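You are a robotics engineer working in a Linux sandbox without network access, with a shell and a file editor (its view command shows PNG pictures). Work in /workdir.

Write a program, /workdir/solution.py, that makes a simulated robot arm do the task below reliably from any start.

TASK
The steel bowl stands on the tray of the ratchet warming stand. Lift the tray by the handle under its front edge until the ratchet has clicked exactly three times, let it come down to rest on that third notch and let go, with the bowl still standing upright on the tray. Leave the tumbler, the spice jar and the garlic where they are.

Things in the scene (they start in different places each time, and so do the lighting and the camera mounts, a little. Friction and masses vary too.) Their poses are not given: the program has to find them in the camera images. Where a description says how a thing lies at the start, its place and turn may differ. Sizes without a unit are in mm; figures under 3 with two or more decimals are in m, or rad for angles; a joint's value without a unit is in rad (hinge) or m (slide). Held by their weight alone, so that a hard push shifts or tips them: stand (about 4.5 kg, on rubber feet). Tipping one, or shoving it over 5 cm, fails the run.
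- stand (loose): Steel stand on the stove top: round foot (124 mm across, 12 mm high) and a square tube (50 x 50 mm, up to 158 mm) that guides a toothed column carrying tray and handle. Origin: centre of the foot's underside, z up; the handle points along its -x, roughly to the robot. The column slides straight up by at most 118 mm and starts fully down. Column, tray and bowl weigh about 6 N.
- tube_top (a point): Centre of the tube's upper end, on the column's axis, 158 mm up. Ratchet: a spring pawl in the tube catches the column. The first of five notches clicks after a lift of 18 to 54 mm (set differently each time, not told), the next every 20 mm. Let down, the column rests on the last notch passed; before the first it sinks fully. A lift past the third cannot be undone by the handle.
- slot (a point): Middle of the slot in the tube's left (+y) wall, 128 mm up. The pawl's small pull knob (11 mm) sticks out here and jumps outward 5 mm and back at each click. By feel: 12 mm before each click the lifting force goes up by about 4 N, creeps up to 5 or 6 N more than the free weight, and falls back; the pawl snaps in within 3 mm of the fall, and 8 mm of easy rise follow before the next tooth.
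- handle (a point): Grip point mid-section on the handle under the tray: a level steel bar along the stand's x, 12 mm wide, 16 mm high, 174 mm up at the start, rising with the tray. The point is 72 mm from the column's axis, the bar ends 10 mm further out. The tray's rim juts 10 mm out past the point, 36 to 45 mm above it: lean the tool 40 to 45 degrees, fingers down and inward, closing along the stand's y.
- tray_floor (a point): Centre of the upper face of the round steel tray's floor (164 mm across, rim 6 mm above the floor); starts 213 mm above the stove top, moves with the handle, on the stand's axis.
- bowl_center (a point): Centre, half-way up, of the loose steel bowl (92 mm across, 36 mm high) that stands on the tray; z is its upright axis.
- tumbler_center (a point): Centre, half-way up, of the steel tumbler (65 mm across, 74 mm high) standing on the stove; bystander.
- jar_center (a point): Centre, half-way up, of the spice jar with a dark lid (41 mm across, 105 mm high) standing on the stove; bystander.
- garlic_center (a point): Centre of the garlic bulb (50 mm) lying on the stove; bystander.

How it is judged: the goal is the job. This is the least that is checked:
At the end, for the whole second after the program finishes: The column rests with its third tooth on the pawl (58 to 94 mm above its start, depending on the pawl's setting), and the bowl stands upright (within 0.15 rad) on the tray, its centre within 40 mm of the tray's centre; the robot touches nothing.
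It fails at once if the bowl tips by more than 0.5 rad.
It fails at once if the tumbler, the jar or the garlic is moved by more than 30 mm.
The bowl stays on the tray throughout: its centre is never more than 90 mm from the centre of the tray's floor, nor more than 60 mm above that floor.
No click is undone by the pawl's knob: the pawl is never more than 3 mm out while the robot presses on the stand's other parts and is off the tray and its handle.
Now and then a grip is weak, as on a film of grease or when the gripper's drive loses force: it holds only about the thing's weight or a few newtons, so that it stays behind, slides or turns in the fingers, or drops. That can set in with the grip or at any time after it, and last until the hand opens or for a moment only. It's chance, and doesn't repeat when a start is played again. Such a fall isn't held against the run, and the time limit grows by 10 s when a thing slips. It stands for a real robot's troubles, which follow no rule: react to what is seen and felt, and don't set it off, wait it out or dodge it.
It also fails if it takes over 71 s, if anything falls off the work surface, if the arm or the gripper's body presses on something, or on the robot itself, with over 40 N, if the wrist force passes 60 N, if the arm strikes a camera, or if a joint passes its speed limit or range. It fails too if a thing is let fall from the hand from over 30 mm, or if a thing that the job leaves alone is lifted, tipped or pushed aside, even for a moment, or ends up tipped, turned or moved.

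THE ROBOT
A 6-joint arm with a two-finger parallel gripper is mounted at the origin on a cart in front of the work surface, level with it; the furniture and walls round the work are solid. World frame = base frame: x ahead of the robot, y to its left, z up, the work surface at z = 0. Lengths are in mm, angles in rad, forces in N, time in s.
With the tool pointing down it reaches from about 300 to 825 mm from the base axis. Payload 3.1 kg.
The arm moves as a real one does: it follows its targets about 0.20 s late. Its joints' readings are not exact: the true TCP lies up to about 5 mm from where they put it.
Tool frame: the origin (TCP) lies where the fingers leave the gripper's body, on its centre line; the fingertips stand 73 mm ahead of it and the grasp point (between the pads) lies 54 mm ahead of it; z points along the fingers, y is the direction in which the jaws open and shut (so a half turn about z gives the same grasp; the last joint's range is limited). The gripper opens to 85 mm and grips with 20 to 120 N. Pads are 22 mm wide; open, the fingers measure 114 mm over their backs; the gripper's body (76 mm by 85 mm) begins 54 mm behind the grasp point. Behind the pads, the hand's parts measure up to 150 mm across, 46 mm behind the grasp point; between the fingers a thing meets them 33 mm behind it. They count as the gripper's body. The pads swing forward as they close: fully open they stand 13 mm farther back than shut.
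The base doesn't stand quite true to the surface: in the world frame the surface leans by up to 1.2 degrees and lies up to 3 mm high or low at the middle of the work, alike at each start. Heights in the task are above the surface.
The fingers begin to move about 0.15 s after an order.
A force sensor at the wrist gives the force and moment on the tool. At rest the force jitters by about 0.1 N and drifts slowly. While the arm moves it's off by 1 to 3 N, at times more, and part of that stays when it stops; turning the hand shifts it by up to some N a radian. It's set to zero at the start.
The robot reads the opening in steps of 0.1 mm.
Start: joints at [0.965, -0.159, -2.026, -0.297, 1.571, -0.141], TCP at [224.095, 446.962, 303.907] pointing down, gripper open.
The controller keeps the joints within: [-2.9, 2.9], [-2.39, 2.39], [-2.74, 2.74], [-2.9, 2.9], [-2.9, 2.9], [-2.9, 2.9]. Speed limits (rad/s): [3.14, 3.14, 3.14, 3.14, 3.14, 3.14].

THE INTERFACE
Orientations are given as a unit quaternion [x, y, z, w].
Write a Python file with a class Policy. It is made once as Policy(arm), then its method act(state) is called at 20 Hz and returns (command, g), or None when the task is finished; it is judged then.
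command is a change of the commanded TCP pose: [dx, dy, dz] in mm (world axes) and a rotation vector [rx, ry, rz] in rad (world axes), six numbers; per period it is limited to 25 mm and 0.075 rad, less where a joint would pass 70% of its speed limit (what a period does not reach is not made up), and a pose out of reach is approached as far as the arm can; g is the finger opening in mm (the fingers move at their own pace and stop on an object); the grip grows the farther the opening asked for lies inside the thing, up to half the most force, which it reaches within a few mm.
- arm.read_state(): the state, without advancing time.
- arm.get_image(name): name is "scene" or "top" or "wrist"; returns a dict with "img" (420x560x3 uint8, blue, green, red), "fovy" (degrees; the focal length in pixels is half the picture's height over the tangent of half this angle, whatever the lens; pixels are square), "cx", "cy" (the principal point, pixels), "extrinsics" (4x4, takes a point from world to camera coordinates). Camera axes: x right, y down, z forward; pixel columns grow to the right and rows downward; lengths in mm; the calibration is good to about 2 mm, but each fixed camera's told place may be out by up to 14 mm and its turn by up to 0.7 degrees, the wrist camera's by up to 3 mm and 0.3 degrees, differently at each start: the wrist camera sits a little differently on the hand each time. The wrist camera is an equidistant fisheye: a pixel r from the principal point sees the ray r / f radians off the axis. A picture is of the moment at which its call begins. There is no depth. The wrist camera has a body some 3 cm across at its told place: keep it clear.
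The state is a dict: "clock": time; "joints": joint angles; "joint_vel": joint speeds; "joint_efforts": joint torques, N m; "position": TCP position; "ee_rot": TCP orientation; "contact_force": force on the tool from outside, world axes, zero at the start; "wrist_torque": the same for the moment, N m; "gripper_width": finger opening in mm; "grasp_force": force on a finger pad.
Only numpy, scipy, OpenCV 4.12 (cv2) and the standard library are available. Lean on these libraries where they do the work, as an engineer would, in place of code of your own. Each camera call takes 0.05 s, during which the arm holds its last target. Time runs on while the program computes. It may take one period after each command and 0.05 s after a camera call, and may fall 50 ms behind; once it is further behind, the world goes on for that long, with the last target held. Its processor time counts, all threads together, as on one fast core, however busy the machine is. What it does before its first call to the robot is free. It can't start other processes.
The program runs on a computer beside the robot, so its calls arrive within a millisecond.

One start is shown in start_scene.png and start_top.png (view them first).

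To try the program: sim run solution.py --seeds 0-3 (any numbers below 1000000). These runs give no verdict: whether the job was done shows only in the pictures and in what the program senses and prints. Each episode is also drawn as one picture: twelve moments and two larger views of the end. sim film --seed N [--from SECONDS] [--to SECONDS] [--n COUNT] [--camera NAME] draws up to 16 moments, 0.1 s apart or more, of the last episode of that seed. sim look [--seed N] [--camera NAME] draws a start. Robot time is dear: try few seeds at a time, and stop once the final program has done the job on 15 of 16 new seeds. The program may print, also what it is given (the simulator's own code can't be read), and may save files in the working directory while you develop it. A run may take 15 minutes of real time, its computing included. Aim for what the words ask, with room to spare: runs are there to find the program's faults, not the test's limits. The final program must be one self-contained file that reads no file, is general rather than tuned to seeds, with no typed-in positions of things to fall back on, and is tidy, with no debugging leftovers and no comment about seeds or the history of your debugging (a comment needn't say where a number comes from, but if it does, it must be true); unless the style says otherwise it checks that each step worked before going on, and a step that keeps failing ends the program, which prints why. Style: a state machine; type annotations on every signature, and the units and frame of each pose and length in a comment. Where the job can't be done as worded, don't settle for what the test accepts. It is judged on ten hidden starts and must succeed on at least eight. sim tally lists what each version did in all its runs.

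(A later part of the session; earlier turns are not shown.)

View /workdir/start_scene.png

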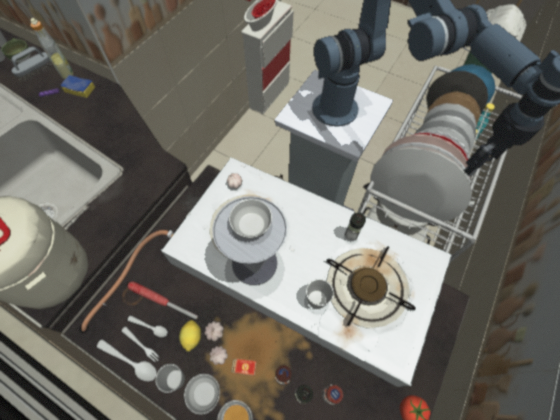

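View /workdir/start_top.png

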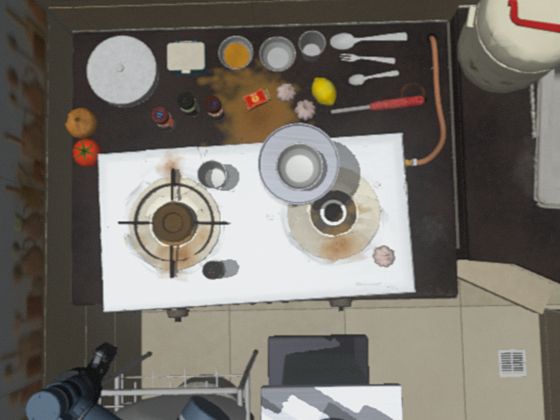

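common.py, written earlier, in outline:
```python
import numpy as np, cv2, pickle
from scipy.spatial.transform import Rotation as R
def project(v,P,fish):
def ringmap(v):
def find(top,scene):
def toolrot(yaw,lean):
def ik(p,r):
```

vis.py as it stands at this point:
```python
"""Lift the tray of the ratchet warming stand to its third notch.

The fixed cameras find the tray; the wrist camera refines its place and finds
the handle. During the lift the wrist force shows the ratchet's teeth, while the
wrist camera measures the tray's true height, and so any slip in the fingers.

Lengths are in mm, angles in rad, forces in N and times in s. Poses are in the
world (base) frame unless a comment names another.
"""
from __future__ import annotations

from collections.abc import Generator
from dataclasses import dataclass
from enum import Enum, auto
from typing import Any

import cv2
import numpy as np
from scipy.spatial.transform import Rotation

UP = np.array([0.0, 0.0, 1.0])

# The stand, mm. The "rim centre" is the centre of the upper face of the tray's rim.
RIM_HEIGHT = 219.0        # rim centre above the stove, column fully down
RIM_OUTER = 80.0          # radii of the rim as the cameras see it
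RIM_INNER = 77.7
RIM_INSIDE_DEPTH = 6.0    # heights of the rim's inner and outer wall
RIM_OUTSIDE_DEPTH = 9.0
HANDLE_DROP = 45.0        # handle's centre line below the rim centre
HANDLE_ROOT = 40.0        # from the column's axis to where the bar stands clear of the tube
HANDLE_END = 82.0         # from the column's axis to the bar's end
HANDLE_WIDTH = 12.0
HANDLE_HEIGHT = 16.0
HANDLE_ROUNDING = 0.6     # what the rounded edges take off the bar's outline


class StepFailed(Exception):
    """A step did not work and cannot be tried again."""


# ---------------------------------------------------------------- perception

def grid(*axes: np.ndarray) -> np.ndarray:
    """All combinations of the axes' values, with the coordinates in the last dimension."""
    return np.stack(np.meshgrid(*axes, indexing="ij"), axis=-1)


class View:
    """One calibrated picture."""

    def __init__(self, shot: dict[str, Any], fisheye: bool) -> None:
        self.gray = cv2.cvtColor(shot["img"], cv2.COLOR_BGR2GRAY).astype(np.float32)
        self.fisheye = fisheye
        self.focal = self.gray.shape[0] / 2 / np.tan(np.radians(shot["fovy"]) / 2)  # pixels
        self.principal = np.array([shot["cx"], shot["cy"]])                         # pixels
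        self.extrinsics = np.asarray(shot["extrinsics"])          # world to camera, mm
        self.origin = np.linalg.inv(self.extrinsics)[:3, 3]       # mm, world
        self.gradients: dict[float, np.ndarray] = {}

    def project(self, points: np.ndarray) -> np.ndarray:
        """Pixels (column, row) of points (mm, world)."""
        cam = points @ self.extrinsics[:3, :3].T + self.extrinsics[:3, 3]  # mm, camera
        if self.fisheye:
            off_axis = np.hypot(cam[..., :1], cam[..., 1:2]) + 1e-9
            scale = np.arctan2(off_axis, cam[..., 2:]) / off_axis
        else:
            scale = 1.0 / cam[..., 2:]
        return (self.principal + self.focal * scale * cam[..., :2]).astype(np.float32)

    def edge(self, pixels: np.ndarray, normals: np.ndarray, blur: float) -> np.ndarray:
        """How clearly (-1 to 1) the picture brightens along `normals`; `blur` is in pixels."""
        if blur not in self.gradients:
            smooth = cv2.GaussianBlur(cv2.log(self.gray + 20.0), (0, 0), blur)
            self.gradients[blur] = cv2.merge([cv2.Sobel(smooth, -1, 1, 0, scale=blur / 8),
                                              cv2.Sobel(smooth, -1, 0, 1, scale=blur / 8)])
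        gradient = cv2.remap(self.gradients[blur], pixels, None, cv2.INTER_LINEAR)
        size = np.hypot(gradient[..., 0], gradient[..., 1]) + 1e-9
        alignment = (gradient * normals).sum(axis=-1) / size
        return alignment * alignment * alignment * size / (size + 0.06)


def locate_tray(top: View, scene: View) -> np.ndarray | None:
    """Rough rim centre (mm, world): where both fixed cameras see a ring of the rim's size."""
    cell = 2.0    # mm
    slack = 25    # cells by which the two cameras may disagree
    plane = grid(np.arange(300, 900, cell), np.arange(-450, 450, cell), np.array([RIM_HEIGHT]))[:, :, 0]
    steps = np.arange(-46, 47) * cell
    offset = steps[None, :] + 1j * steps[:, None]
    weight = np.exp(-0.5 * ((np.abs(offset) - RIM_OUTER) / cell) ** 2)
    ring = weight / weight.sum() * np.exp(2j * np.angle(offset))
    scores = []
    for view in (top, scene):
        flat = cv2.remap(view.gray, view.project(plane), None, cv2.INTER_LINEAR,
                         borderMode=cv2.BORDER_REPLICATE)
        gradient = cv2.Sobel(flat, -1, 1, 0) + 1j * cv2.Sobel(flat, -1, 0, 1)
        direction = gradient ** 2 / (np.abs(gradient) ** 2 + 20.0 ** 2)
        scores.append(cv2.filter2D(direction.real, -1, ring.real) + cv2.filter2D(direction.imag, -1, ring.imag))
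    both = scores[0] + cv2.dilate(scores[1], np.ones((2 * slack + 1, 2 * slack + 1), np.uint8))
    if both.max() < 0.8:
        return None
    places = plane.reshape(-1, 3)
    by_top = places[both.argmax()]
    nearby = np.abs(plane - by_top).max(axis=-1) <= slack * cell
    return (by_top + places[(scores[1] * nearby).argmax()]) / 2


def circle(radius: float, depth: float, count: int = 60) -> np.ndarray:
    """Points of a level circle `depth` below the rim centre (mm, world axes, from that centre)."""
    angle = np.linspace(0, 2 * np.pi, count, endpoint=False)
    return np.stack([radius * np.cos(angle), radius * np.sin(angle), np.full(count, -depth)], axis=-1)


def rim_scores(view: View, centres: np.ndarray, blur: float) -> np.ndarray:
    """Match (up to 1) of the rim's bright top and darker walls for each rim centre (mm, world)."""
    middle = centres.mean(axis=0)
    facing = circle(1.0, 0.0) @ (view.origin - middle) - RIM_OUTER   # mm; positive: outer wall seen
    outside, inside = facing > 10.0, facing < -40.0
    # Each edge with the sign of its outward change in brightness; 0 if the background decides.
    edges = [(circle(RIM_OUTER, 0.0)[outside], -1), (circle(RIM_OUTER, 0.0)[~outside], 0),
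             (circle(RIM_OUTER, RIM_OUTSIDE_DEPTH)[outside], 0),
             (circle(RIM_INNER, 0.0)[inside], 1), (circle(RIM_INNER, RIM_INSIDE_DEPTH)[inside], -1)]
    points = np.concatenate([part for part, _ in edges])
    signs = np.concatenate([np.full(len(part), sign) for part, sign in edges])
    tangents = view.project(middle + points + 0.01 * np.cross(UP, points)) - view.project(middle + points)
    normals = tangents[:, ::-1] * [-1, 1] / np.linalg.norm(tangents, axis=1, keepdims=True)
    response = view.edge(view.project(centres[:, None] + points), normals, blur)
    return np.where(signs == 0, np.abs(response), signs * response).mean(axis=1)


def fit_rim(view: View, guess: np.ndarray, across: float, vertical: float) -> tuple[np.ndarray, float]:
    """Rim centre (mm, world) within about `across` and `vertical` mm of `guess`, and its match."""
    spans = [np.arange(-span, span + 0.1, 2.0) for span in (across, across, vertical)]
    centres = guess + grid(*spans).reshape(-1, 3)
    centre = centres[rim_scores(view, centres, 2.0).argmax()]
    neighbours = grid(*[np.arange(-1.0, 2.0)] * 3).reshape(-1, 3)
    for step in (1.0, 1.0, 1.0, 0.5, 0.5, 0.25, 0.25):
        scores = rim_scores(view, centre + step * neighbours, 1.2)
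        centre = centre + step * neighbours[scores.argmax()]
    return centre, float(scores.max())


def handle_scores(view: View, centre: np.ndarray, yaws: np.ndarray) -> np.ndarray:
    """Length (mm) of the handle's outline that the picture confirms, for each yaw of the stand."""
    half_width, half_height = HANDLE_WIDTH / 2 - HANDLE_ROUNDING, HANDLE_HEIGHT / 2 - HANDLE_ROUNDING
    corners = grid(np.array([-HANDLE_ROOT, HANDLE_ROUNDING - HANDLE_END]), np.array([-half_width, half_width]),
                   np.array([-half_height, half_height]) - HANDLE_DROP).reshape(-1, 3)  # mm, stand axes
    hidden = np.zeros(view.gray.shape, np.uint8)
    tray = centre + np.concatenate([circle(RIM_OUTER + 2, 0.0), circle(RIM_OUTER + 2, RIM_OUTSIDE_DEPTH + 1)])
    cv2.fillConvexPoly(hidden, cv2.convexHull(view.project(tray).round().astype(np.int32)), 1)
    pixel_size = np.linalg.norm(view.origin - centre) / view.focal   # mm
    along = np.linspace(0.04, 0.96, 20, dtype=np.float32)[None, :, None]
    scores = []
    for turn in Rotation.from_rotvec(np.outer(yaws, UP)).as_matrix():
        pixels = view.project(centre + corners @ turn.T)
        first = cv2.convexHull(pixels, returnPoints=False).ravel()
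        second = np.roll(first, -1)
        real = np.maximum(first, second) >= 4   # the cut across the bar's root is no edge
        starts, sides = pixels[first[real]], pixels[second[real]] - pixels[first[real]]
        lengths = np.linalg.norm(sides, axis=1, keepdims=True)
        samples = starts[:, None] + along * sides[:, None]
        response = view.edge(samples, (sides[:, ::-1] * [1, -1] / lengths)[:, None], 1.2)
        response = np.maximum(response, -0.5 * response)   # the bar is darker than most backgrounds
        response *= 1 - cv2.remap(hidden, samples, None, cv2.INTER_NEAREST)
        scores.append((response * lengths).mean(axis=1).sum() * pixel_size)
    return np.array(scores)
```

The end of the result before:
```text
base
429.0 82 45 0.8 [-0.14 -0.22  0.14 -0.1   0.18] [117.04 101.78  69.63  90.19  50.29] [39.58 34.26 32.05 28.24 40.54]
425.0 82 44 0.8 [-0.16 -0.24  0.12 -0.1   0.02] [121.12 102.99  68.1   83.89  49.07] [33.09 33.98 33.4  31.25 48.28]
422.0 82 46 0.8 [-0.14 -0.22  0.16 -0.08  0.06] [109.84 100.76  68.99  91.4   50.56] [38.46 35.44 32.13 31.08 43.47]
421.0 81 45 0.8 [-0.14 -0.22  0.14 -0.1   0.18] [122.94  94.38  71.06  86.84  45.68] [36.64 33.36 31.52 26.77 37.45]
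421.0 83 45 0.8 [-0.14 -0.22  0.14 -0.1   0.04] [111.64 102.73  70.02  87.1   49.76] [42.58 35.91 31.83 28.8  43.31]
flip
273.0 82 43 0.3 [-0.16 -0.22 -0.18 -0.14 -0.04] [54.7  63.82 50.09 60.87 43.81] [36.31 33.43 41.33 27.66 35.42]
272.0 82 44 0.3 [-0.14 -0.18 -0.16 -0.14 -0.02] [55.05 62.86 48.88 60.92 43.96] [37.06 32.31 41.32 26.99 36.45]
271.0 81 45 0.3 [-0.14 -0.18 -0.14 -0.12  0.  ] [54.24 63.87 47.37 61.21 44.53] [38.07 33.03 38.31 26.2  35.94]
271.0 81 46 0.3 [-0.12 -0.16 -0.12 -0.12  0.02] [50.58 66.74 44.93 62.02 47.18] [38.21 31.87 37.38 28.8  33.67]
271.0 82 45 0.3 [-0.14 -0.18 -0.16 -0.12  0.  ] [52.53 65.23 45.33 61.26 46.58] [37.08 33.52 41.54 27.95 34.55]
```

```bash
cd /workdir; python3 -c "
from common import *
def ok(p,r):
    q=ik(p,r)[0];return '.' if abs(q[2])<2.73 and abs(q[3])<2.87 else ('3' if abs(q[2])>=2.73 else '4')
L=np.arange(.2,1.25,.05);print(L)
for c,yaw in [((502,93),-.14),((502,93),.1),((502,93),.4),((540,130),.3),((560,70),.3),((586,-84),-.3),((586,-84),.3),((600,0),0)]:
  print(c,yaw)
  for rr,z in[(72,169),(72,220),(72,270),(112,169),(112,200),(112,250),(112,290)]:
    print('  g',rr,z,'\t',''.join(ok(np.r_[c[0]-rr*np.cos(yaw),c[1]-rr*np.sin(yaw),z]-toolrot(yaw,l).apply([0,0,54]),toolrot(yaw,l)) for l in L))
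  for az in(-.95,-.65,-.35,0,.5):
    print('  v',az,'\t',''.join(ok(*viewpose(np.r_[c]-[20,0],az,160,320,l)) for l in L))
"
```

```text
[0.2  0.25 0.3  0.35 0.4  0.45 0.5  0.55 0.6  0.65 0.7  0.75 0.8  0.85 0.9  0.95 1.   1.05 1.1  1.15 1.2 ]
(502, 93) -0.14
  g 72 169 	 .................4444
  g 72 220 	 ...................44
  g 72 270 	 .....................
  g 112 169 	 ....3333333333..44444
  g 112 200 	 ......3333333333.4444
  g 112 250 	 ........3333333333.44
  g 112 290 	 ...........33333333..
  v -0.95 	 .....................
  v -0.65 	 ........3333333333...
  v -0.35 	 333333333333333333444
  v 0 	 333333333333333333444
  v 0.5 	 333333333333333333334
(502, 93) 0.1
  g 72 169 	 ........3333....44444
  g 72 220 	 .........333333...444
  g 72 270 	 ...........333333...4
  g 112 169 	 ...333333333333444444
  g 112 200 	 .....3333333333334444
  g 112 250 	 .......33333333333334
  g 112 290 	 .........333333333333
  v -0.95 	 .....................
  v -0.65 	 ........3333333333...
  v -0.35 	 333333333333333333444
  v 0 	 333333333333333333444
  v 0.5 	 333333333333333333334
(502, 93) 0.4
  g 72 169 	 ........333333...4444
  g 72 220 	 .........33333333..44
  g 72 270 	 ............3333333..
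  g 112 169 	 ....33333333333334444
  g 112 200 	 .....3333333333333344
  g 112 250 	 ........3333333333333
  g 112 290 	 ..........33333333333
  v -0.95 	 .....................
  v -0.65 	 ........3333333333...
  v -0.35 	 333333333333333333444
  v 0 	 333333333333333333444
  v 0.5 	 333333333333333333334
(540, 130) 0.3
  g 72 169 	 ..................444
  g 72 220 	 ....................4
  g 72 270 	 .....................
  g 112 169 	 ........3333....44444
  g 112 200 	 .........33333....444
  g 112 250 	 ...........333333...4
  g 112 290 	 .............33333...
  v -0.95 	 .....................
  v -0.65 	 .....................
  v -0.35 	 ...333333333333......
  v 0 	 333333333333333344444
  v 0.5 	 .3333333333333333...4
(560, 70) 0.3
  g 72 169 	 ...................44
  g 72 220 	 .....................
  g 72 270 	 .....................
  g 112 169 	 ..................444
  g 112 200 	 ...................44
  g 112 250 	 .............33......
  g 112 290 	 .....................
  v -0.95 	 .....................
  v -0.65 	 .....................
  v -0.35 	 ..3333333333333.....4
  v 0 	 333333333333333344444
  v 0.5 	 ...33333333333333....
(586, -84) -0.3
  g 72 169 	 ....................4
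  g 72 220 	 .....................
  g 72 270 	 .....................
  g 112 169 	 ..................444
  g 112 200 	 ...................44
  g 112 250 	 .....................
  g 112 290 	 .....................
  v -0.95 	 .....................
  v -0.65 	 ....33333333.........
  v -0.35 	 .3333333333333....444
  v 0 	 ..3333333333333.....4
  v 0.5 	 .....................
(586, -84) 0.3
  g 72 169 	 .....................
  g 72 220 	 .....................
  g 72 270 	 .....................
  g 112 169 	 .....................
  g 112 200 	 .....................
  g 112 250 	 .....................
  g 112 290 	 .....................
  v -0.95 	 .....................
  v -0.65 	 ....33333333.........
  v -0.35 	 .3333333333333....444
  v 0 	 ..3333333333333.....4
  v 0.5 	 .....................
(600, 0) 0
  g 72 169 	 ....................4
  g 72 220 	 .....................
  g 72 270 	 .....................
  g 112 169 	 ..................444
  g 112 200 	 ...................44
  g 112 250 	 .....................
  g 112 290 	 .....................
  v -0.95 	 .....................
  v -0.65 	 .....................
  v -0.35 	 ..3333333333........4
  v 0 	 .3333333333333.....44
  v 0.5 	 .....................
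```

```bash
cd /workdir; python3 - <<'E'
s=open('vis.py').read()
s=s.replace('''HANDLE_ROUNDING = 0.6     # what the rounded edges take off the bar's outline
''','''HANDLE_ROUNDING = 0.8     # what the rounded edges take off the bar's outline
TRAVEL = 118.0            # of the column

# The ratchet, in mm of lift above the column's start.
NOTCHES_WANTED = 3
PITCH = 20.0
FIRST_FALL = (14.0, 56.0)  # where the force may fall at the first click
TOOTH_LENGTH = 11.0        # over which the force is raised before it falls
TOOTH_FORCE = (4.0, 5.5)   # N above the free weight, at a tooth's start and end
OVERLIFT = 6.0             # past the last fall: the pawl is in, the next tooth not yet reached

# The arm, mm.
SHOULDER_HEIGHT = 234.23
UPPER_ARM = 338.05
FOREARM = 356.35
SIDE_OFFSET = 70.29
WRIST_LINK = 207.65
HAND_LINK = 159.91
JOINT_RANGE = np.array([2.9, 2.39, 2.74, 2.9, 2.9, 2.9])   # rad, either way
GRASP_POINT = np.array([0.0, 0.0, 54.0])                   # mm, tool frame
OPEN = 85.0
PERIOD = 0.05   # s

# Directions (rad about world z) in which the wrist camera looks at the handle, in order.
VIEW_DIRECTIONS = (-1.0, -0.75, -0.5, -0.25, 0.1, 0.5)
GRIP_RADIUS = 72.0   # mm from the column's axis
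GRIP_LEAN = 0.785    # rad from the vertical
LIFT_SPEED = 10.0    # mm/s
SLIP_LIMIT = 3.0     # mm that the tray may lag behind the hand
FORCE_LIMIT = 25.0   # N
MAX_GRIPS = 5
''')
s+='''

# ---------------------------------------------------------------- ratchet

def find_first_fall(traces: list[list[tuple[float, float]]]) -> float | None:
    """Lift (mm) at which the force fell for the first click; None if no tooth was felt.

    Each trace holds (lift in mm, lifting force in N) of one unbroken rise. The
    row of teeth is fitted to the force's changes over a few mm, on which the
    weight and the sensor's drift have little effect.
    """
    span = 4.0   # mm
    falls = np.arange(*FIRST_FALL, 0.25)

    def teeth(lift: np.ndarray) -> np.ndarray:
        into = lift[None, :] - falls[:, None] + TOOTH_LENGTH + 1.0
        shape = np.interp(into % PITCH, [0.0, 2.0, TOOTH_LENGTH, TOOTH_LENGTH + 2.0], [0.0, *TOOTH_FORCE, 0.0])
        return shape * (into > 0)

    explained = np.zeros(len(falls))   # N mm
    for trace in traces:
        if len(trace) < 2:
            continue
        lifts, forces = np.array(trace).T
        at = np.arange(lifts[0], lifts[-1] - span, 1.0)
        felt = np.interp(at + span, lifts, forces) - np.interp(at, lifts, forces)
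        explained += (np.abs(felt) - np.abs(felt - teeth(at + span) + teeth(at))).sum(axis=1)
    return float(falls[explained.argmax()]) if explained.max() > 8.0 else None


# ---------------------------------------------------------------- kinematics

@dataclass
class Pose:
    """A pose of the tool."""

    position: np.ndarray   # TCP, mm, world
    rotation: Rotation     # tool to world


def tool_pose(place: np.ndarray, tool_point: np.ndarray, yaw: float, lean: float) -> Pose:
    """Pose with `tool_point` (mm, tool) at `place` (mm, world), the fingers leaning towards `yaw`."""
    rotation = Rotation.from_euler("ZYX", [yaw, -lean, np.pi])
    return Pose(place - rotation.apply(tool_point), rotation)


def heading(yaw: float) -> np.ndarray:
    """Level unit vector (world) at `yaw`."""
    return np.array([np.cos(yaw), np.sin(yaw), 0.0])


def forward_kinematics(joints: np.ndarray) -> Pose:
    """Tool pose at the joint angles."""
    base = Rotation.from_euler("z", joints[0])
    elbow_pitch = joints[1] - joints[2]
    in_plane = [UPPER_ARM * np.sin(joints[1]) + FOREARM * np.sin(elbow_pitch), SIDE_OFFSET,
                UPPER_ARM * np.cos(joints[1]) + FOREARM * np.cos(elbow_pitch) + SHOULDER_HEIGHT]
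    wrist = base * Rotation.from_euler("YZ", [elbow_pitch + joints[3], joints[4]])
    flange = Rotation.from_matrix([[0, -1, 0], [0, 0, -1], [1, 0, 0]])
    return Pose(base.apply(in_plane) + wrist.apply([0.0, -HAND_LINK, WRIST_LINK]),
                wrist * Rotation.from_euler("y", -joints[5]) * flange)


def inverse_kinematics(pose: Pose) -> np.ndarray:
    """Joint angles for a tool pose, elbow up as at the start."""
    tool_x, _, tool_z = pose.rotation.as_matrix().T
    wrist = pose.position - HAND_LINK * tool_z   # mm, world
    base = np.arctan2(wrist[1], wrist[0]) - np.arcsin(min(1.0, SIDE_OFFSET / np.hypot(*wrist[:2])))
    wrist, tool_x, tool_z = Rotation.from_euler("z", -base).apply([wrist, tool_x, tool_z])  # turned with the base
    pitch = np.arctan2(-tool_z[2], tool_z[0])
    link = np.array([np.sin(pitch), 0.0, np.cos(pitch)])
    ahead, _, above = wrist - WRIST_LINK * link - SHOULDER_HEIGHT * UP
    cosine = (ahead ** 2 + above ** 2 - UPPER_ARM ** 2 - FOREARM ** 2) / (2 * UPPER_ARM * FOREARM)
    bend = np.arccos(np.clip(cosine, -1.0, 1.0))
    shoulder = np.arctan2(ahead, above) - np.arctan2(FOREARM * np.sin(bend), UPPER_ARM + FOREARM * np.cos(bend))
    roll = np.arctan2(np.cross(link, tool_x) @ tool_z, link @ tool_x)
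    return np.array([base, shoulder, -bend, pitch - shoulder - bend, np.arccos(-tool_z[1]), roll])


def reachable(pose: Pose, margin: float = 0.03) -> bool:
    """Whether the arm reaches the pose with every joint `margin` rad inside its range."""
    joints = inverse_kinematics(pose)
    return bool(np.all(np.abs(joints) < JOINT_RANGE - margin) and joints[2] < -0.3)


# ---------------------------------------------------------------- state machine

class Phase(Enum):
    LOCATE = auto()
    INSPECT = auto()
    APPROACH = auto()
    GRIP = auto()
    LIFT = auto()
    LOWER = auto()
    RELEASE = auto()
    RETREAT = auto()
    DONE = auto()


Action = tuple[np.ndarray, float]       # change of pose (mm and rad, world), opening (mm)
Motion = Generator[Action, None, None]
Step = Generator[Action, None, Phase]   # ends with the next phase


class Policy:
    """Runs the phases; each is a generator that yields one action per period."""

    def __init__(self, arm: Any) -> None:
        cv2.setNumThreads(1)
        self.arm = arm
        self.state: dict[str, Any] = arm.read_state()
        self.target = self.measured_pose()   # the commanded pose
        self.opening = OPEN                  # mm, commanded
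        self.tare = np.zeros(3)              # N, world: the sensor's reading with the hand free
        self.camera_mount = np.zeros(3)      # mm, tool frame
        self.centre = np.zeros(3)            # mm, world: the rim centre as last seen
        self.start_height = RIM_HEIGHT       # mm, world z of the rim centre with the column down
        self.rim_match = 0.0                 # of a good sighting from close by
        self.yaw = 0.0                       # rad about world z, of the stand's x axis
        self.traces: list[list[tuple[float, float]]] = []
        self.grips = 0
        self.actions = self.run()

    def act(self, state: dict[str, Any]) -> Action | None:
        self.state = state
        return next(self.actions, None)

    def run(self) -> Motion:
        steps = {Phase.LOCATE: self.locate, Phase.INSPECT: self.inspect, Phase.APPROACH: self.approach,
                 Phase.GRIP: self.grip, Phase.LIFT: self.lift, Phase.LOWER: self.lower,
                 Phase.RELEASE: self.release, Phase.RETREAT: self.retreat}
        phase = Phase.LOCATE
        try:
            while phase is not Phase.DONE:
                phase = yield from steps[phase]()
        except StepFailed as reason:
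            print(f"Stopped in {phase.name}: {reason}.")

    # ---- phases

    def locate(self) -> Step:
        """Find the tray roughly, then rise to a height at which the hand clears everything."""
        centre = locate_tray(self.look("top"), self.look("scene"))
        if centre is None:
            raise StepFailed("the fixed cameras show no tray")
        self.centre = centre
        pose = self.measured_pose()
        self.camera_mount = pose.rotation.inv().apply(self.look("wrist").origin - pose.position)
        yield from self.move(Pose(pose.position + 30.0 * UP, pose.rotation))
        return Phase.INSPECT

    def inspect(self) -> Step:
        """Look under the tray from several sides until one yaw of the handle stands out."""
        yaws = np.arctan2(self.centre[1], self.centre[0]) + np.arange(-0.9, 0.9, 0.01)
        scores = []
        for direction in VIEW_DIRECTIONS:
            pose = self.view_pose(direction, 165.0 if scores else 195.0)
            if pose is None:
                continue
            yield from self.move(pose)
            view = self.look("wrist")
            centre, match = fit_rim(view, self.centre, *((8.0, 6.0) if scores else (32.0, 14.0)))
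            if match < 0.25:
                continue
            self.centre = centre
            scores.append(handle_scores(view, centre, yaws))
            total = np.sum(scores, axis=0)
            self.yaw = float(yaws[total.argmax()])
            rival = total[np.abs(yaws - self.yaw) > 0.12].max()
            if len(scores) >= 3 and total.max() > rival + 20.0:
                return Phase.APPROACH
        raise StepFailed("the wrist camera could not make out the tray and its handle")

    def approach(self) -> Step:
        """Stop in front of the handle and measure the tray from there."""
        yield from self.move(self.standoff_pose())
        self.centre, self.rim_match = fit_rim(self.look("wrist"), self.centre, 8.0, 8.0)
        if self.rim_match < 0.25:
            raise StepFailed("the tray is not where it was seen")
        return Phase.GRIP

    def grip(self) -> Step:
        """Close on the handle, giving way sideways to the finger that touches first."""
        if self.grips == MAX_GRIPS:
            yield from self.move(self.standoff_pose())
            raise StepFailed(f"the tray is not on its notch after {MAX_GRIPS} grips")
        self.grips += 1
        yield from self.move(self.grip_pose(), speed=60.0)
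        self.tare = self.state["contact_force"].copy()
        across = self.target.rotation.apply([0.0, 1.0, 0.0])
        self.opening = HANDLE_WIDTH + 16.0
        yield from self.await_fingers()
        deadline = self.state["clock"] + 6.0
        while self.opening > HANDLE_WIDTH - 4.0 and self.state["clock"] < deadline:
            push = self.force() @ across
            if abs(push) > 1.5 and self.state["grasp_force"] < 15.0:
                yield self.nudge(0.15 * np.sign(push) * across)
            else:
                self.opening -= 0.5
                yield self.nudge(np.zeros(3))
        if self.state["clock"] < deadline:
            self.opening = 0.0
            yield from self.hold(0.4)
        self.track_tray()
        if not self.traces:
            self.start_height = self.centre[2]
        held = abs(self.state["gripper_width"] - HANDLE_WIDTH) < 4.0
        return Phase.LIFT if held else Phase.RELEASE

    def lift(self) -> Step:
        """Rise until just past the wanted click; break off if the handle slips or sticks."""
        trace: list[tuple[float, float]] = []
        self.traces.append(trace)
        hand_above_tray = self.state["position"][2] - self.centre[2]   # mm
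        highest = self.lifted() + 1.0   # mm; below this the weight is still coming on
        clock = self.state["clock"] - PERIOD
        while True:
            self.track_tray()
            slip = self.state["position"][2] - self.centre[2] - hand_above_tray
            if abs(slip) > SLIP_LIMIT or np.linalg.norm(self.force()) > FORCE_LIMIT:
                print(f"Lift broken off at {self.lifted():.0f} mm: slip {slip:.1f} mm, "
                      f"force {np.linalg.norm(self.force()):.0f} N.")
                return Phase.LOWER
            if self.lifted() > highest:
                highest = self.lifted()
                trace.append((highest, -self.force()[2]))
            first_fall = find_first_fall(self.traces)
            goal = FIRST_FALL[1] if first_fall is None else first_fall + (NOTCHES_WANTED - 1) * PITCH
            under_way = self.target.position[2] - self.state["position"][2]   # mm the arm still has to follow
            remaining = goal + OVERLIFT - self.lifted()
            if remaining < 0.75:
                return Phase.LOWER
            if under_way > 10.0:
                print("Lift broken off: the arm does not follow.")
                return Phase.LOWER
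            elapsed, clock = min(self.state["clock"] - clock, 2 * PERIOD), self.state["clock"]
            rise = np.clip(remaining - under_way, 0.0, LIFT_SPEED * elapsed)
            yield self.nudge(rise * UP + self.give_way(elapsed))

    def lower(self) -> Step:
        """Come down until the stand bears the tray: it pushes back, or stays while the hand sinks."""
        history: list[tuple[float, float]] = []   # world z of the hand and of the tray, mm
        deadline = self.state["clock"] + 14.0
        while self.state["clock"] < deadline:
            self.track_tray()
            hand = self.state["position"][2]
            history.append((hand, self.centre[2]))
            earlier = [tray for past, tray in history if past > hand + 3.0]
            if self.force()[2] > 2.0 or (earlier and abs(earlier[-1] - self.centre[2]) < 0.8):
                return Phase.RELEASE
            speed = np.clip(2.0 * (self.lifted() - self.expected_rest() - 2.0), 4.0, 25.0)   # mm/s
            yield self.nudge(-speed * 2 * PERIOD * UP + self.give_way(2 * PERIOD))
        raise StepFailed("the tray does not come to rest")

    def release(self) -> Step:
        """Open the hand and read the notch from the height at which the tray stays."""
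        self.opening = HANDLE_WIDTH + 28.0
        yield self.nudge((self.state["position"][2] - self.target.position[2]) * UP)
        yield from self.await_fingers()
        self.track_tray()
        return Phase.GRIP if self.notch() < NOTCHES_WANTED else Phase.RETREAT

    def retreat(self) -> Step:
        """Back away and check the result."""
        self.opening = OPEN
        yield from self.await_fingers()
        yield from self.move(self.standoff_pose(), speed=60.0)
        self.track_tray()
        if self.notch() != NOTCHES_WANTED:
            raise StepFailed(f"the tray rests on notch {self.notch()}")
        print(f"The tray rests on notch {self.notch()}, {self.lifted():.0f} mm above its start.")
        return Phase.DONE

    # ---- sensing

    def look(self, camera: str) -> View:
        return View(self.arm.get_image(camera), fisheye=camera == "wrist")

    def measured_pose(self) -> Pose:
        return Pose(np.array(self.state["position"]), Rotation.from_quat(self.state["ee_rot"]))

    def force(self) -> np.ndarray:
        """Force on the tool (N, world) since the hand was last free."""
        return self.state["contact_force"] - self.tare

    def track_tray(self) -> None:
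        """Update the rim centre from a wrist picture; search the whole travel if the tray has jumped."""
        for _ in range(3):
            view = self.look("wrist")
            fits = [fit_rim(view, self.centre, 2.0, 6.0)]
            if fits[0][1] < 0.75 * self.rim_match:
                for height in self.start_height + np.arange(0.0, TRAVEL, 16.0):
                    fits.append(fit_rim(view, np.append(self.centre[:2], height), 4.0, 8.0))
            centre, match = max(fits, key=lambda fit: fit[1])
            if match > 0.55 * self.rim_match:
                self.centre = centre
                return
        raise StepFailed("the wrist camera has lost the tray")

    def lifted(self) -> float:
        """Height (mm) of the tray above its start."""
        return float(self.centre[2] - self.start_height)

    def notch(self) -> int:
        """The notch on which the released tray rests, 0 if it is fully down."""
        if self.lifted() < FIRST_FALL[0] / 2:
            return 0
        first_fall = find_first_fall(self.traces)
        return 1 if first_fall is None else 1 + round((self.lifted() - first_fall) / PITCH)

    def expected_rest(self) -> float:
        """Lift (mm) of the nearest support at or below the tray."""
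        first_fall = find_first_fall(self.traces)
        if first_fall is None or self.lifted() < first_fall - 3.0:
            return 0.0
        return first_fall + PITCH * ((self.lifted() - first_fall + 3.0) // PITCH)

    # ---- poses

    def on_handle_line(self, radius: float) -> np.ndarray:
        """Point (mm, world) on the handle's centre line, `radius` mm from the column's axis."""
        return self.centre - radius * heading(self.yaw) - HANDLE_DROP * UP

    def view_pose(self, direction: float, distance: float) -> Pose | None:
        """A reachable pose that looks under the tray's front along `direction` from `distance` mm."""
        front = self.centre - 50.0 * heading(np.arctan2(self.centre[1], self.centre[0]))   # mm, world
        camera = front + distance * (0.6 * UP - heading(direction))                        # mm, world
        poses = (tool_pose(camera, self.camera_mount, direction - turn, 0.9) for turn in (0.0, 0.1, 0.2, 0.3))
        return next(filter(reachable, poses), None)

    def standoff_pose(self) -> Pose:
        """Pose just clear of the handle's end, more upright where the elbow's range demands it."""
        place = self.on_handle_line(HANDLE_END + 30.0) + 25.0 * UP   # mm, world
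        for lean in np.arange(GRIP_LEAN, 0.2, -0.04):
            pose = tool_pose(place, GRASP_POINT, self.yaw, lean)
            if reachable(pose):
                return pose
        raise StepFailed("the space in front of the handle is out of reach")

    def grip_pose(self) -> Pose:
        """Pose on the handle, from which the arm can make the whole lift."""
        pose = tool_pose(self.on_handle_line(GRIP_RADIUS), GRASP_POINT, self.yaw, GRIP_LEAN)
        rises = np.linspace(0.0, TRAVEL - self.lifted(), 8)
        if not all(reachable(Pose(pose.position + rise * UP, pose.rotation), 0.005) for rise in rises):
            raise StepFailed("the lift is out of reach")
        return pose

    # ---- motion

    def command(self, pose: Pose) -> Action:
        """The action that makes `pose` the commanded pose."""
        change = np.concatenate([pose.position - self.target.position,
                                 (pose.rotation * self.target.rotation.inv()).as_rotvec()])
        self.target = pose
        return change, self.opening

    def nudge(self, shift: np.ndarray) -> Action:
        """The action that shifts the commanded pose (mm, world)."""
        return self.command(Pose(self.target.position + shift, self.target.rotation))

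    def give_way(self, elapsed: float) -> np.ndarray:
        """Level shift (mm, world) over `elapsed` s that eases the sideways load on the stand."""
        push = self.force() * [1.0, 1.0, 0.0]
        return 0.25 * elapsed * (push - np.clip(push, -1.0, 1.0))

    def hold(self, duration: float) -> Motion:
        for _ in range(round(duration / PERIOD)):
            yield self.nudge(np.zeros(3))

    def await_fingers(self) -> Motion:
        """Wait until the free fingers have reached the commanded opening."""
        deadline = self.state["clock"] + 3.0
        while abs(self.state["gripper_width"] - self.opening) > 3.0:
            if self.state["clock"] > deadline:
                raise StepFailed("the fingers are blocked")
            yield self.nudge(np.zeros(3))

    def move(self, pose: Pose, speed: float = 160.0) -> Motion:
        """Move the free hand to `pose` at a mean `speed` (mm/s); joint space keeps the joints in range."""
        start, end = inverse_kinematics(self.target), inverse_kinematics(pose)
        duration = max(0.5, np.linalg.norm(pose.position - self.target.position) / speed,
                       (pose.rotation * self.target.rotation.inv()).magnitude() / 0.75,
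                       np.abs(end - start).max() / 0.9)
        for angle in np.linspace(0.0, np.pi, int(duration / PERIOD) + 2)[1:]:
            yield self.command(forward_kinematics(start + (end - start) * (1 - np.cos(angle)) / 2))
            if np.linalg.norm(self.force()) > FORCE_LIMIT:
                yield self.command(self.measured_pose())
                raise StepFailed("the hand ran into something")
        yield from self.hold(0.5)
        error = np.linalg.norm(self.state["position"] - pose.position)   # mm
        if error > 15.0:
            raise StepFailed(f"the arm stopped {error:.0f} mm from its goal")
        if error > 2.0:   # the controller's target differs from the one kept here
            self.target = self.measured_pose()
'''
open('solution.py','w').write(s)
E
cat > wrap.py <<'E'

import pickle as _pk
np.set_printoptions(precision=2,suppress=True,linewidth=170)
_Base=Policy
class Policy(_Base):
    def __init__(s,arm):
        s.L=[];s.V=[];s.ph='';s.n=0
        for n in 'locate inspect approach grip lift lower release retreat'.split():
            setattr(s,n,s._w(n,getattr(s,n)))
        super().__init__(arm)
    def _w(s,n,f):
        def g():
            s.ph=n;s.n=0
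            print('%5.1f %-8s'%(s.state['clock'],n),s.centre,'yaw %.2f lifted %.1f w %.1f gf %.0f m %.2f'%(s.yaw,s.lifted(),s.state['gripper_width'],s.state['grasp_force'],s.rim_match),s.force(),find_first_fall(s.traces))
            return (yield from f())
        return g
    def look(s,c):
        sh=s.arm.get_image(c)
        if not s.V: s.id='%d'%abs(sh['extrinsics'][0][3]*1000)
        if s.ph not in('lift','lower') or s.n%15==0: s.V.append((s.ph,c,sh,s.centre.copy(),s.state))
        s.n+=1
        return View(sh,c=='wrist')
    def act(s,st):
        a=super().act(st)
        s.L.append(dict(st,ph=s.ph,c=s.centre.copy(),h=s.lifted(),f=s.force(),tgt=s.target.position,g=s.opening))
        if a is None:
            _pk.dump((s.L,s.V,s.traces,s.yaw),open('d/r_%s.pkl'%s.id,'wb'));print('log',s.id)
        return a
E
cat > go.sh <<'E'
cat solution.py wrap.py > dev.py; sim run dev.py --seeds $1
E
python3 -c "
from solution import *
import pickle,glob
np.set_printoptions(precision=2,suppress=True,linewidth=170)
st=pickle.load(open(glob.glob('d/start*')[0],'rb'))['st']
p=forward_kinematics(st['joints']);print(p.position-st['position'],p.rotation.as_quat(),inverse_kinematics(p))
class A: read_state=lambda s:st
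P=Policy(A());P.camera_mount=np.array([68.3,-24,-69])
for c in [(502,93),(540,130),(560,70),(586,-84),(600,0),(630,130)]:
    P.centre=np.r_[c,214.];P.yaw=-.14;ps=[P.view_pose(d,165 if i else 195) for i,d in enumerate(VIEW_DIRECTIONS)];print(c,[x is not None for x in ps])
    ps=[Pose(p.position+35*UP,p.rotation)]+[x for x in ps if x][:3]+[P.standoff_pose()]
    for a,b in zip(ps,ps[1:]):
        qa,qb=inverse_kinematics(a),inverse_kinematics(b)
        T=np.array([(k:=forward_kinematics(qa+u*(qb-qa))).position+k.rotation.apply(np.r_[grid([-11,11],[-57,-42,42,57],[62]).reshape(-1,3),grid([-20,20],[-75,75],[15]).reshape(-1,3)]) for u in np.linspace(0,1,30)])
        print('  ',qb,'minr %.0f minz %.0f maxy %.0f'%(np.linalg.norm((T-P.centre)[...,:2],axis=-1).min(),T[...,2].min(),T[...,1].max()))
"
```

```text
[0. 0. 0.] [ 0.85  0.53 -0.01  0.  ] [ 0.97 -0.16 -2.03 -0.29  1.57 -0.14]
(502, 93) [True, True, False, False, False, False]
   [ 0.73 -0.27 -2.39 -0.36  0.69  1.82] minr 148 minz 177 maxy 496
   [ 0.64 -0.29 -2.69 -0.93  0.67  1.44] minr 126 minz 169 maxy 266
   [ 0.16 -0.45 -2.69 -1.04  1.46  0.27] minr 107 minz 152 maxy 222
(540, 130) [True, True, True, False, False, False]
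   [ 0.73 -0.09 -2.25 -0.39  0.69  1.82] minr 145 minz 176 maxy 496
   [ 0.64 -0.   -2.58 -1.23  0.69  1.29] minr 126 minz 168 maxy 301
   [ 0.61 -0.15 -2.69 -1.16  0.69  1.32] minr 125 minz 169 maxy 261
   [ 0.32  0.3  -2.66 -2.12  1.25  0.34] minr 107 minz 162 maxy 232
(560, 70) [True, True, False, False, False, False]
   [ 0.61 -0.12 -2.38 -0.64  0.67  1.63] minr 150 minz 176 maxy 496
   [ 0.49  0.13 -2.63 -1.58  0.73  1.07] minr 130 minz 167 maxy 246
   [ 0.12  0.33 -2.67 -2.2   1.39  0.19] minr 107 minz 161 maxy 206
(586, -84) [True, True, True, False, False, True]
   [ 0.27  0.04 -2.59 -1.42  0.73  1.11] minr 161 minz 169 maxy 496
   [ 0.08  0.46 -2.64 -2.23  0.96  0.6 ] minr 139 minz 169 maxy 106
   [-0.12  0.62 -2.68 -2.6   1.28  0.24] minr 138 minz 166 maxy 65
   [-0.36  0.35 -2.63 -2.18  1.73 -0.16] minr 107 minz 168 maxy 42
(600, 0) [True, True, True, True, True, True]
   [ 0.44 -0.   -2.44 -1.04  0.68  1.36] minr 155 minz 173 maxy 496
   [ 0.29  0.34 -2.58 -1.92  0.83  0.82] minr 134 minz 169 maxy 182
   [ 0.14  0.54 -2.64 -2.4   1.08  0.43] minr 134 minz 166 maxy 142
   [-0.1   0.37 -2.59 -2.17  1.54  0.03] minr 107 minz 168 maxy 119
(630, 130) [True, True, True, True, True, True]
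   [ 0.62  0.14 -2.1  -0.61  0.67  1.65] minr 147 minz 179 maxy 497
   [ 0.53  0.28 -2.36 -1.42  0.72  1.12] minr 127 minz 168 maxy 302
   [ 0.44  0.44 -2.47 -1.98  0.88  0.71] minr 127 minz 166 maxy 262
   [ 0.25  0.42 -2.41 -2.    1.3   0.28] minr 107 minz 169 maxy 239
```

```bash
cd /workdir; python3 - <<'E'
s=open('solution.py').read()
s=s.replace("(-1.0, -0.75, -0.5, -0.25, 0.1, 0.5)","(-1.2, -0.97, -0.75, -0.5, -0.25, 0.1, 0.5)")
s=s.replace('''        scores = []
        for direction''','''        scores = []
        clear = False
        for direction''')
s=s.replace('''            rival = total[np.abs(yaws - self.yaw) > 0.12].max()
            if len(scores) >= 3 and total.max() > rival + 20.0:
                return Phase.APPROACH
        raise StepFailed("the wrist camera could not make out the tray and its handle")
''','''            clear = total.max() > total[np.abs(yaws - self.yaw) > 0.12].max() + 20.0
            if clear and len(scores) >= 4:
                break
        if not clear:
            raise StepFailed("the wrist camera could not make out the tray and its handle")
        return Phase.APPROACH
''')
open('solution.py','w').write(s)
E
cat > plot.py <<'E'
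import pickle,sys,numpy as np,cv2
from solution import *
np.set_printoptions(precision=2,suppress=True,linewidth=170)
rows=[];ims=[]
for n in sys.argv[1:]:
    L,V,tr,yaw=pickle.load(open(f'd/r_{n}.pkl','rb'))
    M=[l for l in L if l['ph'] in('grip','lift','lower','release','retreat')]
    im=np.full((330,1600,3),255,np.uint8)
    if M:
      t=np.array([l['clock'] for l in M]);X=(t-t[0])/(t[-1]-t[0])*1590
      for f in range(-15,16,5): cv2.line(im,(0,165+f*9),(1600,165+f*9),(200,)*3 if f else (90,)*3)
      for s in range(int(t[0])+1,int(t[-1])+1): cv2.putText(im,str(s),(int((s-t[0])/(t[-1]-t[0])*1590),325),0,.4,(0,0,0))
      def pl(y,c): cv2.polylines(im,[np.c_[X,y].astype(np.int32)],False,c,1,cv2.LINE_AA)
      for i,c in enumerate([(0,0,255),(0,160,0),(255,0,0)]): pl([165-9*l['f'][i] for l in M],c)
      pl([300-2.7*l['h'] for l in M],(0,0,0));pl([300-3*l['gripper_width'] for l in M],(200,0,200));pl([300-3*l['grasp_force'] for l in M],(0,170,220))
    cv2.putText(im,n,(5,15),0,.5,(0,0,0));rows.append(im)
    r=[];yaws=np.arange(-.9,.9,.01);S=0
    for ph,c,sh,cc,st in V:
        if c!='wrist' or ph=='locate': continue
        v=View(sh,True);c2,m=fit_rim(v,cc,*((32,14) if not r else (8,8)));o=''
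        if ph=='inspect': h=handle_scores(v,c2,yaws);S=S+h;o='yaw %.2f %.0f | %.2f %.0f %.0f'%(yaws[h.argmax()],h.max(),yaws[S.argmax()],S.max(),S[abs(yaws-yaws[S.argmax()])>.12].max())
        if len(sys.argv)<3 or ph in('inspect','approach','grip'): print(n,ph,c2,'%.2f'%m,c2-st['position'],o)
        i=sh['img'].copy()
        for p in v.project(c2+np.r_[circle(80,0),Rotation.from_euler('z',yaw).apply(grid([-82,-60],[-6,6],[-53,-37]).reshape(-1,3))]): cv2.circle(i,tuple(p.round().astype(int)),1,(0,0,255),-1)
        cv2.putText(i,ph,(5,15),0,.6,(0,255,255));r.append(i)
    r=r[:7]+r[-2:];r+=[r[0]*0]*(9-len(r))
    cv2.imwrite(f'd/v_{n}.png',np.vstack([np.hstack(r[i:i+3]) for i in(0,3,6)]))
cv2.imwrite('t.png',np.vstack(rows))
E
time sh go.sh 3 | tee out.txt; n=$(awk '/ log /{print $2}' out.txt); python3 plot.py $n; cp d/v_$n.png s.png
```

View /workdir/t.png

View /workdir/s.png

```text
seed 3: ran (28.41 s, 0.36 s of it while the program computed)
  peaks (forces smoothed over 0.04 s; joint_speed as a share of its limit): {'wrist_N': 18.91, 'joint_speed': 0.4}
  printed:
      0.0 locate   [0. 0. 0.] yaw 0.00 lifted -219.0 w 85.4 gf 0 m 0.00 [0. 0. 0.] None
      1.2 inspect  [639. -28. 219.] yaw 0.00 lifted 0.0 w 85.0 gf 0 m 0.00 [ 0.08 -0.11 -0.32] None
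      8.9 approach [632.25 -23.75 215.25] yaw 0.21 lifted -3.8 w 85.0 gf 0 m 0.00 [-0.46 -1.76  0.63] None
     10.5 grip     [632.   -23.25 215.  ] yaw 0.21 lifted -4.0 w 85.0 gf 0 m 0.38 [-0.43 -1.28  0.61] None
     14.8 lift     [633.  -23.5 215. ] yaw 0.21 lifted 0.0 w 10.9 gf 59 m 0.38 [-2.25  0.35  1.3 ] None
     22.9 lower    [632.5 -23.5 293. ] yaw 0.21 lifted 78.0 w 10.8 gf 60 m 0.38 [ 2.06 -3.53 -6.33] 32.5
     24.9 release  [633.75 -24.25 288.5 ] yaw 0.21 lifted 73.5 w 10.8 gf 62 m 0.38 [-8.75  1.51  2.28] 32.5
     25.3 retreat  [636.   -24.25 287.25] yaw 0.21 lifted 72.2 w 38.7 gf 0 m 0.38 [ 0.42 -0.03  0.1 ] 32.5
    The tray rests on notch 3, 74 mm above its start.
    log 91074
seed 3 drawn, picture: /workdir/pics/film_9_3.png
1 run
91074 inspect [633.5  -25.   214.25] 0.41 [ 133.08 -161.69  -25.81] yaw 0.00 26 | 0.00 26 13
91074 inspect [632.25 -23.75 215.  ] 0.39 [ 154.98 -113.85   -2.39] yaw 0.11 31 | 0.11 35 29
91074 inspect [632.25 -23.75 215.25] 0.40 [178.32 -89.15  -2.76] yaw 0.20 41 | 0.20 74 33
91074 inspect [632.25 -23.75 215.25] 0.37 [195.85 -53.58  -2.99] yaw 0.21 48 | 0.20 121 40
91074 approach [632.   -23.25 215.  ] 0.38 [147.2   31.16 -17.72] 
91074 grip [635.   -22.25 215.25] 0.33 [110.76  22.64   6.62] 
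91074 lift [633.  -23.5 215. ] 0.33 [108.76  21.39   6.37] 
91074 lift [636.25 -23.5  226.75] 0.33 [112.14  21.66   5.62] 
91074 lift [635.   -22.75 239.75] 0.34 [110.66  22.95   6.4 ] 
91074 lift [637.   -23.5  255.75] 0.32 [112.02  22.23   5.63] 
91074 lift [634.75 -23.   276.25] 0.35 [109.22  21.91   6.64] 
91074 lift [633.  -23.5 290.5] 0.36 [108.8   22.11   7.06] 
91074 lower [632.5  -23.75 293.  ] 0.36 [108.54  22.03   6.95] 
91074 lower [633.75 -24.   288.5 ] 0.35 [108.95  22.3    6.88] 
91074 release [636.   -24.25 287.25] 0.34 [111.16  22.07   4.37] 
91074 retreat [632.   -23.75 288.5 ] 0.39 [142.89  31.22 -17.14] 

real	1m20.660s
user	0m0.031s
sys	0m0.014s
```

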